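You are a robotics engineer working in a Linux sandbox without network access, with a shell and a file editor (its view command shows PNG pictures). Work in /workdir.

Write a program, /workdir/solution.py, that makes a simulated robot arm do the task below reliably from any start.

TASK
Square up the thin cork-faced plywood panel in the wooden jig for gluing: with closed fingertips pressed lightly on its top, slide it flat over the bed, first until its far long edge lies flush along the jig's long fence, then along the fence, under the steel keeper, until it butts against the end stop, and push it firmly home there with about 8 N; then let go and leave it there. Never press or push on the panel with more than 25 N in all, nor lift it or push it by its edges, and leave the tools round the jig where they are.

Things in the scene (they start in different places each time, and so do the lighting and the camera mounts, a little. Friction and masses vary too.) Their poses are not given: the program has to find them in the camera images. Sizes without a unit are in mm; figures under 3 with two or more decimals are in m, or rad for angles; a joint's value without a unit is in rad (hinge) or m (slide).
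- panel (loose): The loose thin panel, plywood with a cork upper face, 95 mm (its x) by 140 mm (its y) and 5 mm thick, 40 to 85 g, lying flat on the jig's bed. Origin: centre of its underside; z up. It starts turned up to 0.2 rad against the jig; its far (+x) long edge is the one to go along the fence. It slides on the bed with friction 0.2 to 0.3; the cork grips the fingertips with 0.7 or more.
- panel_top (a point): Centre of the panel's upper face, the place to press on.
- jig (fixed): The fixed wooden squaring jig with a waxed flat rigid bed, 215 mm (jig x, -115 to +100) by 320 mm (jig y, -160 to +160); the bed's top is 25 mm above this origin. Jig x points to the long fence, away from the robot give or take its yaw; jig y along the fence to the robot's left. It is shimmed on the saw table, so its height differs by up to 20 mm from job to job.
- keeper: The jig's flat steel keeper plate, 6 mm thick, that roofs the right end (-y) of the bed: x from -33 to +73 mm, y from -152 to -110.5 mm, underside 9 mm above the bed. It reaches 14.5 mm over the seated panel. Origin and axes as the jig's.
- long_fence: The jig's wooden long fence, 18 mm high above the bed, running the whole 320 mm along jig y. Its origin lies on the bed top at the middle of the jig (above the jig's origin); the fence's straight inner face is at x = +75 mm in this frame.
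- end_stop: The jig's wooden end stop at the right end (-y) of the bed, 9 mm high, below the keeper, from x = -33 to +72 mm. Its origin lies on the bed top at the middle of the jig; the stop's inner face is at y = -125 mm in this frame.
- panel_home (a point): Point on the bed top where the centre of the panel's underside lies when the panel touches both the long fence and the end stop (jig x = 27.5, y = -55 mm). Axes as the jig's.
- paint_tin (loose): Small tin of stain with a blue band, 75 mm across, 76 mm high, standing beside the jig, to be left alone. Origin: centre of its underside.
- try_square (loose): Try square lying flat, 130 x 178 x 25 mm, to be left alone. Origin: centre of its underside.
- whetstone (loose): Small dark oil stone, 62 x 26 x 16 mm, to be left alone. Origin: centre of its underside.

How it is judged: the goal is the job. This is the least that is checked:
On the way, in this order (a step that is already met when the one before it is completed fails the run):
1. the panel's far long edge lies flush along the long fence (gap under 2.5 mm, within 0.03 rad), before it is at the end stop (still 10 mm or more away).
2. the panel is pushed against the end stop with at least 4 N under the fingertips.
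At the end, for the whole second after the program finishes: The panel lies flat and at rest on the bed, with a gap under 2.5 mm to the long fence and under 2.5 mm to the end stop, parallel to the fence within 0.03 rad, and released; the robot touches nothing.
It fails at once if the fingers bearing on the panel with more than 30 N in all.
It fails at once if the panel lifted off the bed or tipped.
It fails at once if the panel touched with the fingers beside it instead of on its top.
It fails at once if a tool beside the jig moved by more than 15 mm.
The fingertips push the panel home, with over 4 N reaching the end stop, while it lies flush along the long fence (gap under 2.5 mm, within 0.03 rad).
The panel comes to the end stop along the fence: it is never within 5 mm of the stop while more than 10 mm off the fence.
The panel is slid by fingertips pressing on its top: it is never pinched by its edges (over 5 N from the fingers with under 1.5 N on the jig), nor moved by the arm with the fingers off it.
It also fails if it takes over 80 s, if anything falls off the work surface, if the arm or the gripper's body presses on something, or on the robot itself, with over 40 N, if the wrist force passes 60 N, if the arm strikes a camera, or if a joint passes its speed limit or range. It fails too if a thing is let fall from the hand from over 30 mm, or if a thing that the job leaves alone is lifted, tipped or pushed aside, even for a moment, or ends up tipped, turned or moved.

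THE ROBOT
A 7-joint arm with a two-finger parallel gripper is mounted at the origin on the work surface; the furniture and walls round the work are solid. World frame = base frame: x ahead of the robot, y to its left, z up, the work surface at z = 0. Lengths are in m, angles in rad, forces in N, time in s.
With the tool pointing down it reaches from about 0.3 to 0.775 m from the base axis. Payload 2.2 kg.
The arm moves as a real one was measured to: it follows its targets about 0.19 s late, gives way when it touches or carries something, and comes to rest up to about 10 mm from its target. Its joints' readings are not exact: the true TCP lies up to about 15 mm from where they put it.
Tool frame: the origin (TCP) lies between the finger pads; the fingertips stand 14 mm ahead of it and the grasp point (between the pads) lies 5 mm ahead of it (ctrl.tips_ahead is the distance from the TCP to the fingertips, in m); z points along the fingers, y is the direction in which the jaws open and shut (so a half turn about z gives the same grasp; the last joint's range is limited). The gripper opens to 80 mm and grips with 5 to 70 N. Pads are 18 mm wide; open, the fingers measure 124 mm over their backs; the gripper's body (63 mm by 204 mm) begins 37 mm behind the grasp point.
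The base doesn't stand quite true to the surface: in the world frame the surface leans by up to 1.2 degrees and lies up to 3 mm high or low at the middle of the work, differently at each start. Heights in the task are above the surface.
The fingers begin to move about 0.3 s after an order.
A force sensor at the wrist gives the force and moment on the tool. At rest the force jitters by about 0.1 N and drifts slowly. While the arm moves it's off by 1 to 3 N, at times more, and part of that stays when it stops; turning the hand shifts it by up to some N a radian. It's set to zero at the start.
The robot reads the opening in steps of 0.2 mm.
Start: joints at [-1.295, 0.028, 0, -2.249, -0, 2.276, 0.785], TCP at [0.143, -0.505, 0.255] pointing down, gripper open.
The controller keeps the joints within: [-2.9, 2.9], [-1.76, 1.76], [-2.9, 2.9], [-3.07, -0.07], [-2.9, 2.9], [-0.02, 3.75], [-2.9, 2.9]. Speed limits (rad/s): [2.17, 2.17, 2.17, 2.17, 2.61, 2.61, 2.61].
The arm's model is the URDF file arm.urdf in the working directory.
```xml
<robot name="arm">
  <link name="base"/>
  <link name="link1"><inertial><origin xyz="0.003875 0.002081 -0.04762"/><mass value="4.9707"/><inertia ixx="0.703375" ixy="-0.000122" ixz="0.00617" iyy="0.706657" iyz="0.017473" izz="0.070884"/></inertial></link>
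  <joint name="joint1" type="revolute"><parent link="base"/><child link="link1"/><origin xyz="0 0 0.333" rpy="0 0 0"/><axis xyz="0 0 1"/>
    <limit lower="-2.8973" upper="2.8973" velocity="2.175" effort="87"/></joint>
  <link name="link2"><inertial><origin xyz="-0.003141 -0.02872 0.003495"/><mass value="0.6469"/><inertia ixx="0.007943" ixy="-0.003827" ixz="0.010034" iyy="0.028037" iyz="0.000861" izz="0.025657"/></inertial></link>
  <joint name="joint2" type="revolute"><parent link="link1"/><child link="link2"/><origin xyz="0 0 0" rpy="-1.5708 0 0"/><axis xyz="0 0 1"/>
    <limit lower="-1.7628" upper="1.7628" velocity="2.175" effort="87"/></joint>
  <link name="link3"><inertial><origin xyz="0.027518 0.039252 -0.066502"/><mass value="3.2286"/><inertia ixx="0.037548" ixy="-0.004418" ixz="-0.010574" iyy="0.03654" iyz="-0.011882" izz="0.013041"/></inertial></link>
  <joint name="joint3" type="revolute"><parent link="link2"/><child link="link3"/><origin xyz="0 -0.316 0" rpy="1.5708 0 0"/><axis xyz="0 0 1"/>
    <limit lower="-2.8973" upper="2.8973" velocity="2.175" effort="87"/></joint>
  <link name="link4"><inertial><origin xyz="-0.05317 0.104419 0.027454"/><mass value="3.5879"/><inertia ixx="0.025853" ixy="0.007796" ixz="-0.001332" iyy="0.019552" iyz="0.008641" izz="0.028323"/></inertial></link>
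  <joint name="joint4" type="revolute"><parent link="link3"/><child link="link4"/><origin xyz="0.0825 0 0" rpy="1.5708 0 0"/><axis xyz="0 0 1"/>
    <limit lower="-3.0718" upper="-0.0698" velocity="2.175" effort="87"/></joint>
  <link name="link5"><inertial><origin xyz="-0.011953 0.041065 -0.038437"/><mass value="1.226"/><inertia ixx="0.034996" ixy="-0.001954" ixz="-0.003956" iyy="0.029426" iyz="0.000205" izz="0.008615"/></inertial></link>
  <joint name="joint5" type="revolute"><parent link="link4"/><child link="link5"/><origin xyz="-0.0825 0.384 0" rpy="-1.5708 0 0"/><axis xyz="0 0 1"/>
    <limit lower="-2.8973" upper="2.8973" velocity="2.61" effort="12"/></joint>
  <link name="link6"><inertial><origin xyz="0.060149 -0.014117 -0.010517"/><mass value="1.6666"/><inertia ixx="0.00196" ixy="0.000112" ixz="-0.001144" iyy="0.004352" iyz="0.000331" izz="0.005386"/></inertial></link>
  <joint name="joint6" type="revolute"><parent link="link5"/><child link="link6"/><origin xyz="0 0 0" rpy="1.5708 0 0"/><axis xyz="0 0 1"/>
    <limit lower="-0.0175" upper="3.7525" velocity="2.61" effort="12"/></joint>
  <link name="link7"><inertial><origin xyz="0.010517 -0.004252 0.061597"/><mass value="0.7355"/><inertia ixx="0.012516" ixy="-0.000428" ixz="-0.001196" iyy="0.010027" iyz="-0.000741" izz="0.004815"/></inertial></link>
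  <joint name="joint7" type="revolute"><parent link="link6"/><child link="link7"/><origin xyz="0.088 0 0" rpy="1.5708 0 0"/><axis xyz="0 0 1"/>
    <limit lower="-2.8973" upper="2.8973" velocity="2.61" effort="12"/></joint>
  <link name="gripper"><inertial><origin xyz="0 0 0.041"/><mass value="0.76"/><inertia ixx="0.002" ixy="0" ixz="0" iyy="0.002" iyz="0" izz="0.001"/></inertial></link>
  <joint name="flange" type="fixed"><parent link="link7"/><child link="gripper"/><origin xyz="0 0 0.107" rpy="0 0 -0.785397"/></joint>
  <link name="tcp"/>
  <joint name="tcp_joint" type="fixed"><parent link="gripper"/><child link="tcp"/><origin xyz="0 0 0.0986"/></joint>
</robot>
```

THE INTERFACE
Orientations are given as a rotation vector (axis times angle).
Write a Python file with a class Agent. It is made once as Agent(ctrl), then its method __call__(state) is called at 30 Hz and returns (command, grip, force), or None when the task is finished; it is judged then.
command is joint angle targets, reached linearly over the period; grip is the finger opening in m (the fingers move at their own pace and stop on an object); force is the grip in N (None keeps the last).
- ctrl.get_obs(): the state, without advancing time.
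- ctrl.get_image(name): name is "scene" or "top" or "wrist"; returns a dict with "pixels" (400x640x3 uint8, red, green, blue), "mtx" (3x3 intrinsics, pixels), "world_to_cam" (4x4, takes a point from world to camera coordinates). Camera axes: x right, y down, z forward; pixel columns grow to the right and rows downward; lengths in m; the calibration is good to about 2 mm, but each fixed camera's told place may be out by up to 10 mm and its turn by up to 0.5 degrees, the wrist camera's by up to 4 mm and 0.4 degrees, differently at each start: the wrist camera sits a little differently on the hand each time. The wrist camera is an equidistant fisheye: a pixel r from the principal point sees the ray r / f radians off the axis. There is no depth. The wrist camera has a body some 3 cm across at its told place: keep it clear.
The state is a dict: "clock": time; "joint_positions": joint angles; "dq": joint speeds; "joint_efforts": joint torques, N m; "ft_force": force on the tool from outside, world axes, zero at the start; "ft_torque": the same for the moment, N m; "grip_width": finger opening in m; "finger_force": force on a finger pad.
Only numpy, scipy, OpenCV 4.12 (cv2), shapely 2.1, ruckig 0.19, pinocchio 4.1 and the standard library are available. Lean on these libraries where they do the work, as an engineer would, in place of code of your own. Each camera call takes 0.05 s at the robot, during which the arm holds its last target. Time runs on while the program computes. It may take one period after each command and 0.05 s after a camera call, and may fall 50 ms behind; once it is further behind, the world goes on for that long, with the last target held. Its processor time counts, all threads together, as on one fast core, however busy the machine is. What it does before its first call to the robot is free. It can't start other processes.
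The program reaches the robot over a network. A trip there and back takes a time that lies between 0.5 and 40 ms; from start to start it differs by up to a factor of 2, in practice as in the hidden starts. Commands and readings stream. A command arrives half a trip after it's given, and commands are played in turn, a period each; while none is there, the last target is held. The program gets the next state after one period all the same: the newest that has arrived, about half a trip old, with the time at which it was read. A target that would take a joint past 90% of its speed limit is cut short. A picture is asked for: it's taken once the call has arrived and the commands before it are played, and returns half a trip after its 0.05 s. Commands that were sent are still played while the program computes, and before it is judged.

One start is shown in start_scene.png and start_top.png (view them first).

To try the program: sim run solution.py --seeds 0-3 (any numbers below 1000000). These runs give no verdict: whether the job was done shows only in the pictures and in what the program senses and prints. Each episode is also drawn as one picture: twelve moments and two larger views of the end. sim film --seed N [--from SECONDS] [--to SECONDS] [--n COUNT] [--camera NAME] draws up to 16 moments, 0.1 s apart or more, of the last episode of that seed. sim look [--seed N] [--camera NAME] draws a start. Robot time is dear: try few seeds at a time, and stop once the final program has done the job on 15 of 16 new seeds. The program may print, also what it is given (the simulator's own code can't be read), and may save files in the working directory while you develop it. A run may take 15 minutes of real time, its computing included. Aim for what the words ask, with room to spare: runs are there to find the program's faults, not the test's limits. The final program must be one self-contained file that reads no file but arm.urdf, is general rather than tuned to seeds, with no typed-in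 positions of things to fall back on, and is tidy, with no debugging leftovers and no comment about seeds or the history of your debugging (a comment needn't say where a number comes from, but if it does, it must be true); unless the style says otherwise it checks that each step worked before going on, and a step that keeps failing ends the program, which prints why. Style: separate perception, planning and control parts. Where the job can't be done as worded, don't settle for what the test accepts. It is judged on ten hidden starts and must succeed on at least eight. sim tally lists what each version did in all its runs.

View /workdir/start_scene.png

View /workdir/start_top.png

```bash
cd /workdir; ls -la; sim --help; sim run --help; sim look --help; sim film --help; nproc; python -V
```

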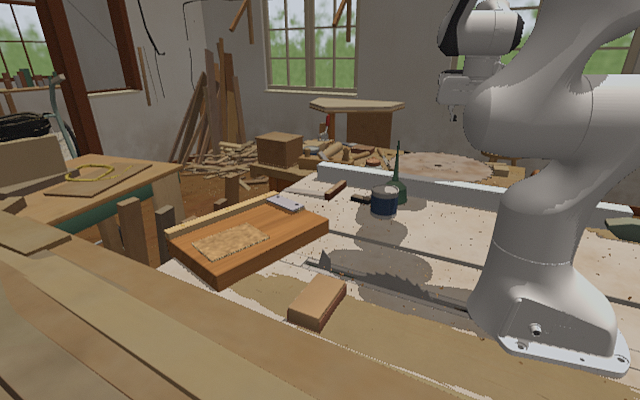

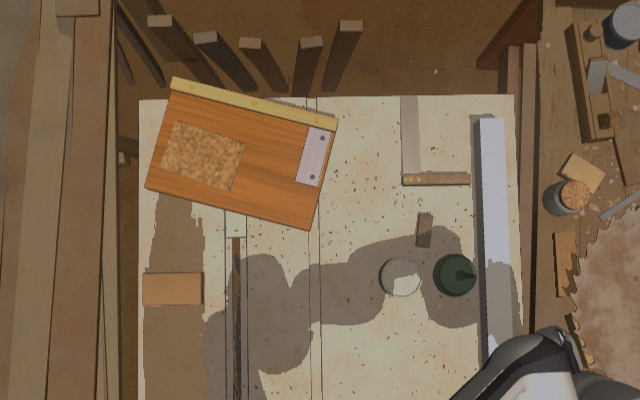

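```text
total 776
drwxr-xr-x  3 agent agent   4096 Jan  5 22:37 .
drwxr-xr-x 23 root  root    4096 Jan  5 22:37 ..
-rw-r--r--  1 agent agent   3571 Jan  1  1970 arm.urdf
drwxr-xr-x  2 agent agent   4096 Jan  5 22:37 pics
-rw-r--r--  1 agent agent 385385 Jan  1  1970 start_scene.png
-rw-r--r--  1 agent agent 385197 Jan  1  1970 start_top.png
usage: sim [-h] {run,look,film,tally} ...

positional arguments:
  {run,look,film,tally}

options:
  -h, --help            show this help message and exit
usage: sim run [-h] [--seeds SEEDS] [--film] program

positional arguments:
  program

options:
  -h, --help     show this help message and exit
  --seeds SEEDS
  --film
usage: sim look [-h] [--seed SEED] [--camera CAMERA]

options:
  -h, --help       show this help message and exit
  --seed SEED
  --camera CAMERA
usage: sim film [-h] [--seed SEED] [--from START] [--to STOP] [--n N]
                [--camera CAMERA]

options:
  -h, --help       show this help message and exit
  --seed SEED
  --from START
  --to STOP
  --n N
  --camera CAMERA
4
Python 3.13.15
```

```bash
cd /workdir; for s in 1 2 3 4 5 6; do sim look --seed $s --camera top; done; sim look --seed 1 --camera wrist; ls pics; sim tally
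```

```text
picture: /workdir/pics/look_1.png
picture: /workdir/pics/look_2.png
picture: /workdir/pics/look_3.png
picture: /workdir/pics/look_4.png
picture: /workdir/pics/look_5.png
picture: /workdir/pics/look_6.png
picture: /workdir/pics/look_7.png
look_1.png
look_2.png
look_3.png
look_4.png
look_5.png
look_6.png
look_7.png
no runs yet
```

```bash
cd /workdir; python -c "
import cv2,numpy as np
I=[cv2.imread(f'pics/look_{i}.png') for i in range(1,8)]
print([i.shape for i in I])
I=[cv2.resize(i,(640,400)) for i in I]
cv2.imwrite('m.png',np.vstack([np.hstack(I[i:i+2]) for i in (0,2,4)]))"
```

View /workdir/m.png

View /workdir/pics/look_7.png

```text
[(400, 640, 3), (400, 640, 3), (400, 640, 3), (400, 640, 3), (400, 640, 3), (400, 640, 3), (400, 640, 3)]
```

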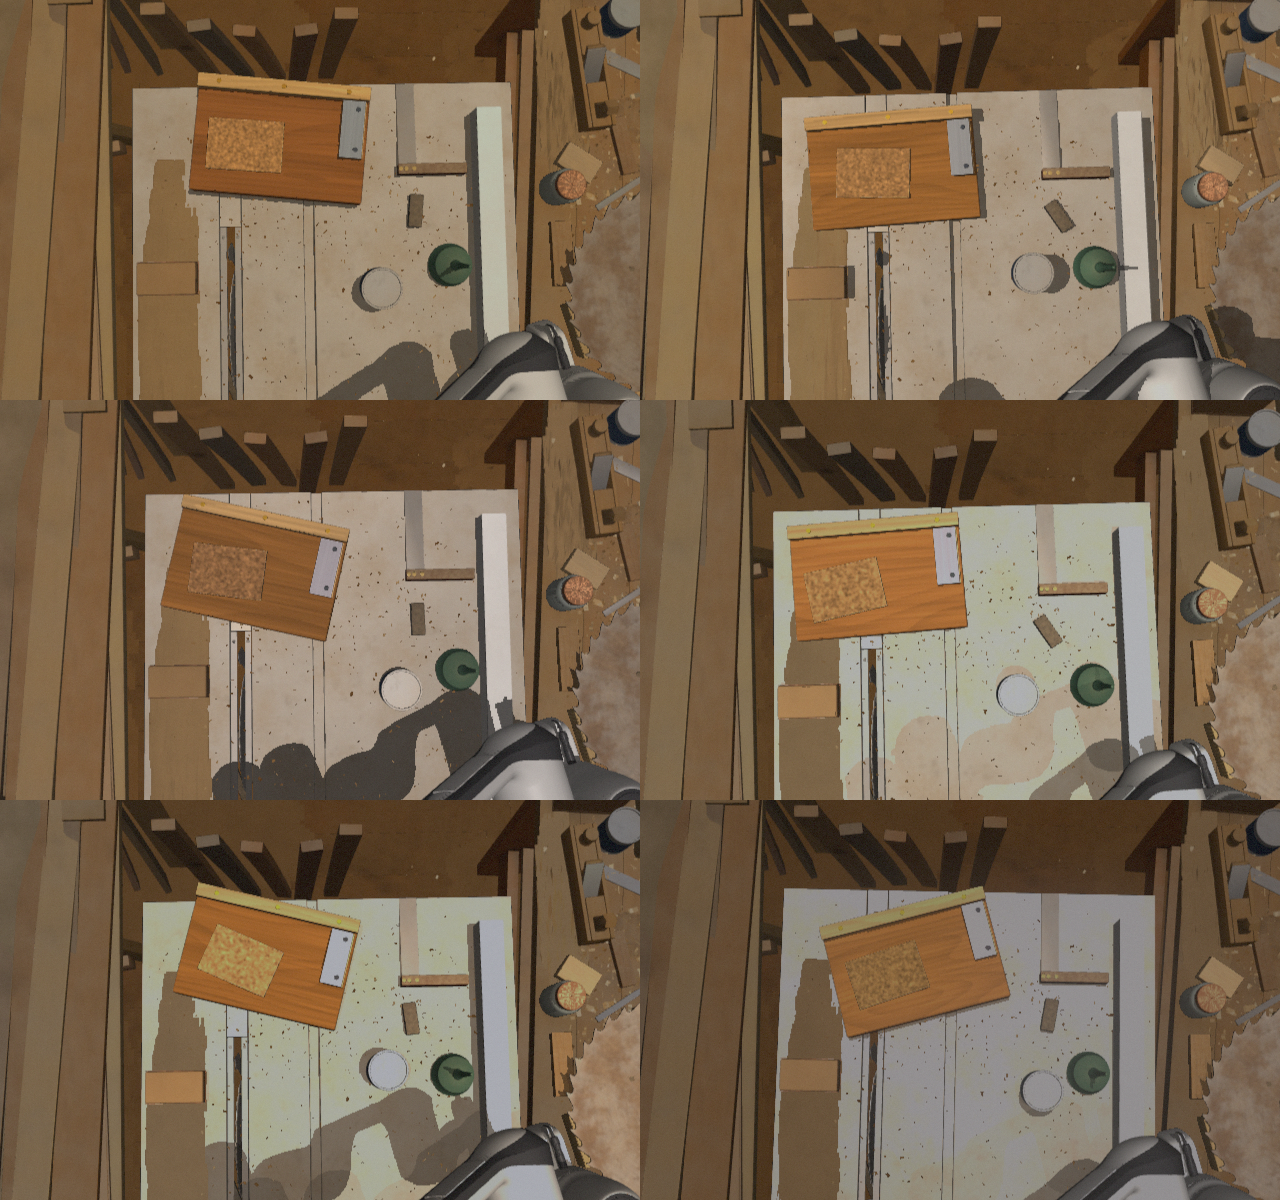

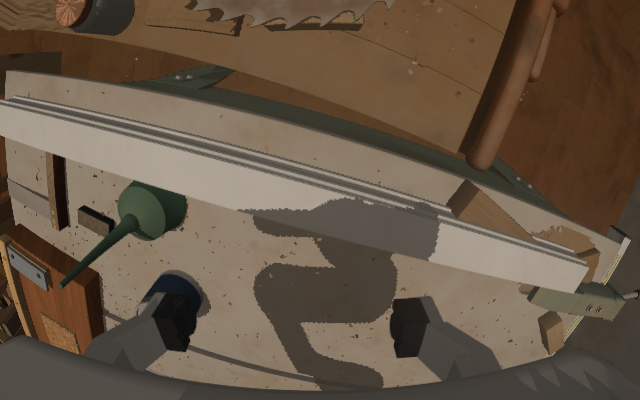

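```bash
cd /workdir; mkdir -p data; cat > dump.py <<'E'
import pickle,numpy as np
class Agent:
    def __init__(s,c): s.c=c
    def __call__(s,st):
        np.set_printoptions(precision=4,suppress=True)
        d={n:s.c.get_image(n) for n in('top','scene','wrist')}
        for n in d: print(n,d[n]['mtx'],np.linalg.inv(d[n]['world_to_cam']),d[n].keys())
        print(st,s.c.tips_ahead,[a for a in dir(s.c) if not a.startswith('_')])
        d['st']=st
        pickle.dump(d,open('data/d0.pkl','wb'))
E
sim run dump.py --seeds 1; python -c "
import pinocchio as pin,pickle,numpy as np
np.set_printoptions(precision=4,suppress=True)
d=pickle.load(open('data/d0.pkl','rb'));m=pin.buildModelFromUrdf('arm.urdf');D=m.createData()
pin.framesForwardKinematics(m,D,np.array(d['st']['joint_positions']));T=D.oMf[m.getFrameId('tcp')].homogeneous
print(T);print(np.linalg.inv(T)@np.linalg.inv(d['wrist']['world_to_cam']))
C=np.linalg.inv(d['top']['world_to_cam'])
for p in [(198,73),(370,88),(360,204),(190,189),(244,145)]:
  r=C[:3,:3]@np.linalg.inv(d['top']['mtx'])@[*p,1];print(C[:3,3]+r*(0.035-C[2,3])/r[2])
"
```

```text
seed 1: ran (1.47 s)
  peaks (forces smoothed over 0.04 s; joint_speed as a share of its limit): {'wrist_N': 0.16, 'joint_speed': 0.0}
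  printed:
    top [[720.408    0.     321.5769]
     [  0.     720.408  207.0374]
     [  0.       0.       1.    ]] [[-0.0191 -0.9988  0.0453  0.3644]
     [-0.9998  0.0189 -0.0051 -0.1411]
     [ 0.0042 -0.0454 -0.999   1.3662]
     [ 0.      0.      0.      1.    ]] dict_keys(['pixels', 'mtx', 'world_to_cam'])
    scene [[338.1067   0.     317.255 ]
     [  0.     338.1067 200.0087]
     [  0.       0.       1.    ]] [[-0.8879 -0.2056  0.4116  0.1256]
     [-0.46    0.3774 -0.8037  0.5413]
     [ 0.0099 -0.9029 -0.4297  0.4099]
     [ 0.      0.      0.      1.    ]] dict_keys(['pixels', 'mtx', 'world_to_cam'])
    wrist [[309.7069   0.     319.2032]
     [  0.     309.7069 202.6543]
     [  0.       0.       1.    ]] [[-0.9621 -0.2536 -0.1005  0.1554]
     [-0.2728  0.8952  0.3523 -0.5843]
     [ 0.0006  0.3663 -0.9305  0.3352]
     [ 0.      0.      0.      1.    ]] dict_keys(['pixels', 'mtx', 'world_to_cam'])
    {'clock': 0.0, 'joint_positions': array([-1.295 ,  0.0264,  0.0001, -2.2482,  0.    ,  2.2766,  0.7854]), 'dq': array([-0.0025, -0.0002,  0.0031,  0.0031,  0.0017,  0.0019,  0.0011]), 'joint_efforts': array([  0.4578, -28.8802,   0.498 ,  20.6383,   0.4737,   2.1831,
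             0.0099]), 'ft_force': array([0., 0., 0.]), 'ft_torque': array([ 0.0037, -0.0084,  0.0025]), 'finger_force': 0.0, 'grip_width': 0.080562} 0.0136 ['PlanningError', 'get_image', 'get_obs', 'tips_ahead']
1 run
[[ 0.2725 -0.9622  0.0005  0.1431]
 [-0.9622 -0.2725 -0.0019 -0.5055]
 [ 0.0019 -0.     -1.      0.2557]
 [ 0.      0.      0.      1.    ]]
[[ 0.0004 -0.9298 -0.3681  0.0794]
 [ 1.      0.0001  0.0007  0.0097]
 [-0.0006 -0.3681  0.9298 -0.0793]
 [ 0.      0.      0.      1.    ]]
[0.6792 0.0777 0.035 ]
[ 0.6452 -0.2424  0.035 ]
[ 0.4291 -0.2191  0.035 ]
[0.4628 0.0949 0.035 ]
[ 0.5427 -0.0061  0.035 ]
```

```bash
cd /workdir; cat > dump.py <<'E'
import pickle,numpy as np,pinocchio as pin,time
m=pin.buildModelFromUrdf('arm.urdf');D=m.createData();F=m.getFrameId('tcp')
def fk(q):
    pin.framesForwardKinematics(m,D,np.array(q));return D.oMf[F].copy()
def ik(q,p,yaw):
    R=pin.rpy.rpyToMatrix(np.pi,0,yaw);q=q.copy()
    for _ in range(4):
        T=fk(q);e=np.r_[p-T.translation,pin.log3(R@T.rotation.T)]
        J=pin.computeFrameJacobian(m,D,q,F,pin.LOCAL_WORLD_ALIGNED);Ji=np.linalg.pinv(J)
        n=np.zeros(7);n[2]=-0.1*q[2]
        q+=Ji@e+(np.eye(7)-Ji@J)@n
    return q
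class Agent:
    def __init__(s,c): s.c=c;s.g=s.run();s.log=[];s.d={'w':[]}
    def __call__(s,st):
        s.st=st
        if next(s.g,1): 
            s.d['log']=np.array(s.log);pickle.dump(s.d,open('data/e%d.pkl'%(abs(s.d['top']['world_to_cam'][0,3])*1e6),'wb'));return None
        s.q=ik(s.q,s.p,s.yaw);T=fk(st['joint_positions'])
        s.log.append(np.r_[st['clock'],s.p,T.translation,st['ft_force'],st['ft_torque'],s.q,st['joint_positions']])
        return s.q,0.,40
    def mv(s,p,yaw,T,w=0.7):
        p0,y0=s.p.copy(),s.yaw
        for u in np.linspace(0,1,int(T*30)):
            a=u**3*(10-15*u+6*u*u);s.p=p0+a*(np.array(p)-p0);s.yaw=y0+a*(yaw-y0);yield
        for _ in range(int(w*30)): yield
    def run(s):
        s.q=np.array(s.st['joint_positions']);T=fk(s.q);s.p=T.translation.copy();s.yaw=np.arctan2(T.rotation[1,0],T.rotation[0,0])
        for n in('top','scene'): s.d[n]=s.c.get_image(n)
        for p,y,T in [([.52,-.06,.22],0,3),([.48,-.06,.16],0,1.5),([.54,0,.18],-1.57,2),([.543,-.006,.09],0,2)]:
            yield from s.mv(p,y,T)
            s.d['w'].append((s.c.get_image('wrist'),s.st))
        f0=s.st['ft_force'].copy()
        while (s.st['ft_force']-f0)[2]<8 and s.p[2]>0.01:
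            s.p[2]-=0.008/30;yield
        for _ in range(45): yield
        s.d['w'].append((s.c.get_image('wrist'),s.st))
        for d in ([.02,0,0],[0,-.05,0],[0,0,-.003],[0,0,.003],[0,0,.04]):
            yield from s.mv(s.p+d,0,3 if d[2]==0 else 1,1)
            s.d['w'].append((s.c.get_image('wrist'),s.st))
E
sim run dump.py --seeds 1; ls data; python -c "import matplotlib"; cat > plot.py <<'E'
import cv2,numpy as np
def plot(t,rows,fn,W=1400,H=220):
    out=[]
    for name,Y in rows:
        Y=np.asarray(Y).reshape(len(t),-1);im=np.full((H,W,3),255,np.uint8);lo,hi=np.nanmin(Y),np.nanmax(Y)+1e-9
        X=lambda t_:50+(t_-t[0])/(t[-1]-t[0])*(W-60);V=lambda y:H-15-(y-lo)/(hi-lo)*(H-30)
        st=10**np.floor(np.log10((hi-lo)/2));st*=2 if (hi-lo)/st>10 else 1
        for v in np.arange(np.ceil(lo/st)*st,hi,st):
            cv2.line(im,(50,int(V(v))),(W,int(V(v))),(220,)*3);cv2.putText(im,'%.3g'%v,(0,int(V(v))+4),0,.4,(0,0,0))
        for v in np.arange(np.ceil(t[0]),t[-1]):
            cv2.line(im,(int(X(v)),0),(int(X(v)),H),(230,)*3);cv2.putText(im,'%d'%v,(int(X(v)),H-2),0,.35,(0,0,0))
        for k in range(Y.shape[1]):
            cv2.polylines(im,[np.c_[X(t),V(Y[:,k])].astype(np.int32)],False,[(0,0,255),(0,160,0),(255,0,0),(0,0,0),(255,0,255),(0,180,220),(200,200,0)][k],1,cv2.LINE_AA)
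        cv2.putText(im,name,(60,14),0,.5,(0,0,0));out.append(im)
    cv2.imwrite(fn,np.vstack(out))
E
python -c "
import pickle,glob,cv2,numpy as np;from plot import plot
d=pickle.load(open(glob.glob('data/e*')[0],'rb'));L=d['log']
plot(L[:,0],[('cmd-meas mm',1e3*(L[:,1:4]-L[:,4:7]).clip(-.02,.02)),('F',L[:,7:10]),('M',L[:,10:13]),('pos',(1e3*(L[:,4:7]-[.543,-.006,.05])).clip(-50,30)),('dq',(L[:,13:20]-L[:,20:27]).clip(-.03,.03))],'p.png')
I=[w[0]['pixels'][...,::-1] for w in d['w']];cv2.imwrite('m.png',np.vstack([np.hstack([I[a],I[b]]) for a,b in((0,1),(2,3),(4,6))]))"
```

View /workdir/m.png

View /workdir/p.png

```text
seed 1: ran (33.92 s)
  peaks (forces smoothed over 0.04 s; joint_speed as a share of its limit): {'wrist_N': 10.09, 'joint_speed': 0.6}
seed 1 drawn, picture: /workdir/pics/film_2_1.png
1 run
d0.pkl
e139896.pkl
Traceback (most recent call last):
  File "<string>", line 1, in <module>
    import matplotlib
ModuleNotFoundError: No module named 'matplotlib'
```

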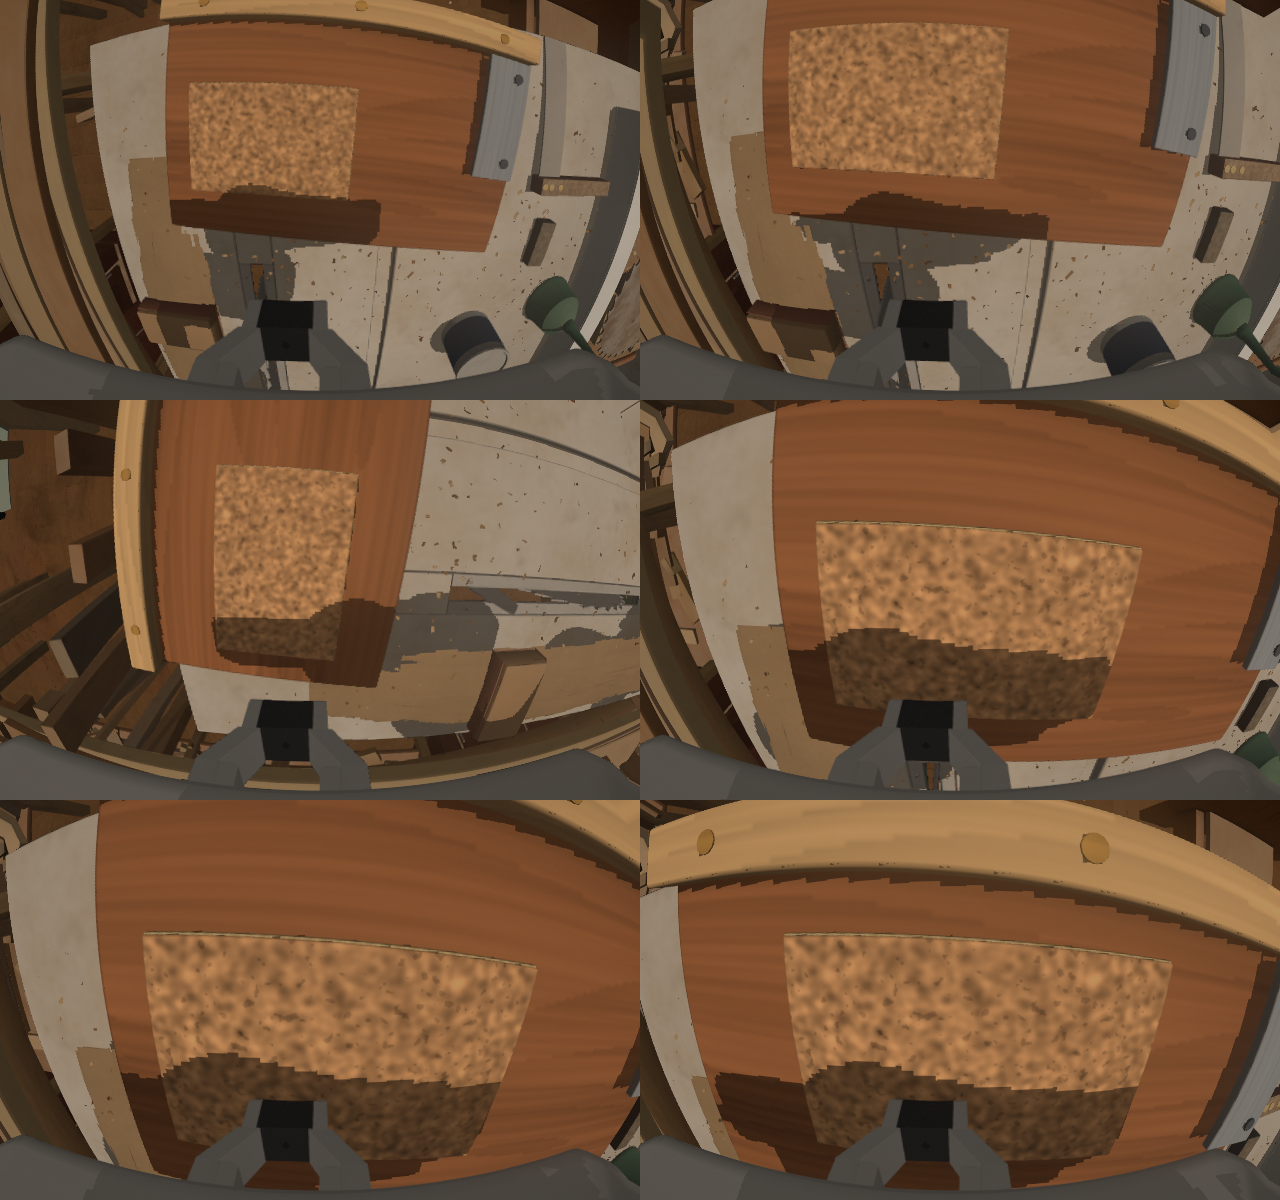

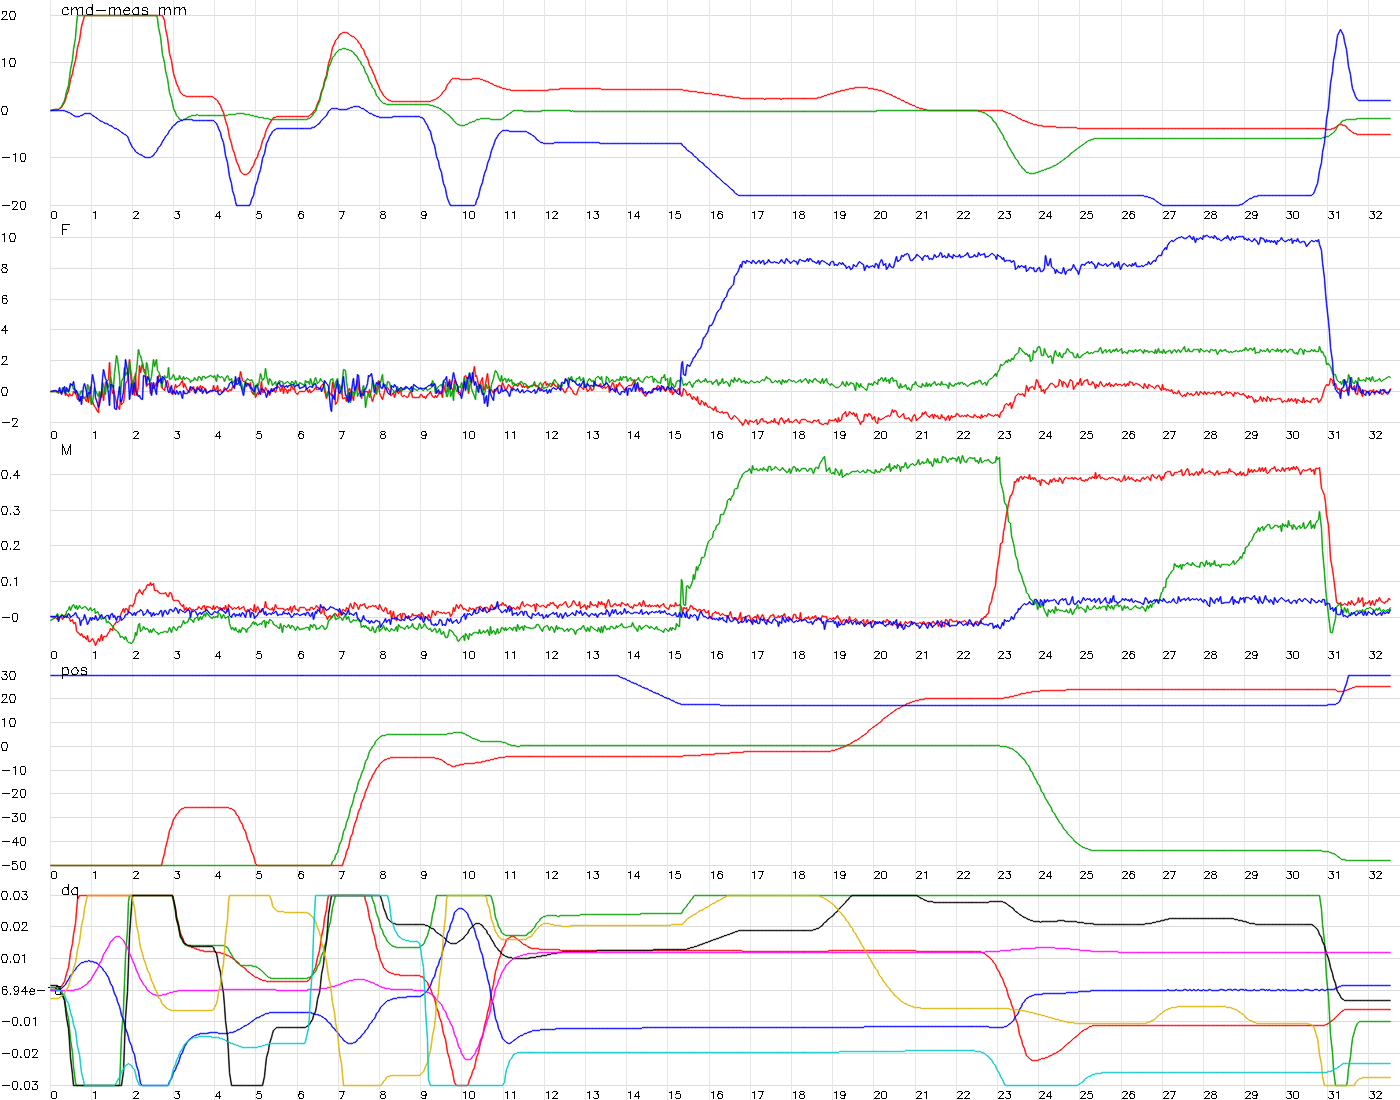

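```bash
cd /workdir; python -c "
import pickle,glob,cv2,numpy as np
d=pickle.load(open(glob.glob('data/e*')[0],'rb'))
I=[d['w'][k][0]['pixels'] for k in (0,2,6)]+[cv2.imread(f)[...,::-1] for f in ['pics/look_%d.png'%k for k in (2,3,4,6)]+['start_top.png']]
def f(i):
    i=cv2.GaussianBlur(i.astype(np.float32),(0,0),.7)+2;c=np.log(i[...,1]/i[...,0]);return cv2.applyColorMap(((c+.8)/.8*255).clip(0,255).astype(np.uint8),cv2.COLORMAP_TURBO)
I=[f(i) for i in I];cv2.imwrite('m.png',np.vstack([np.hstack(I[a:a+2]) for a in (0,2,4,6)]))"
```

View /workdir/m.png

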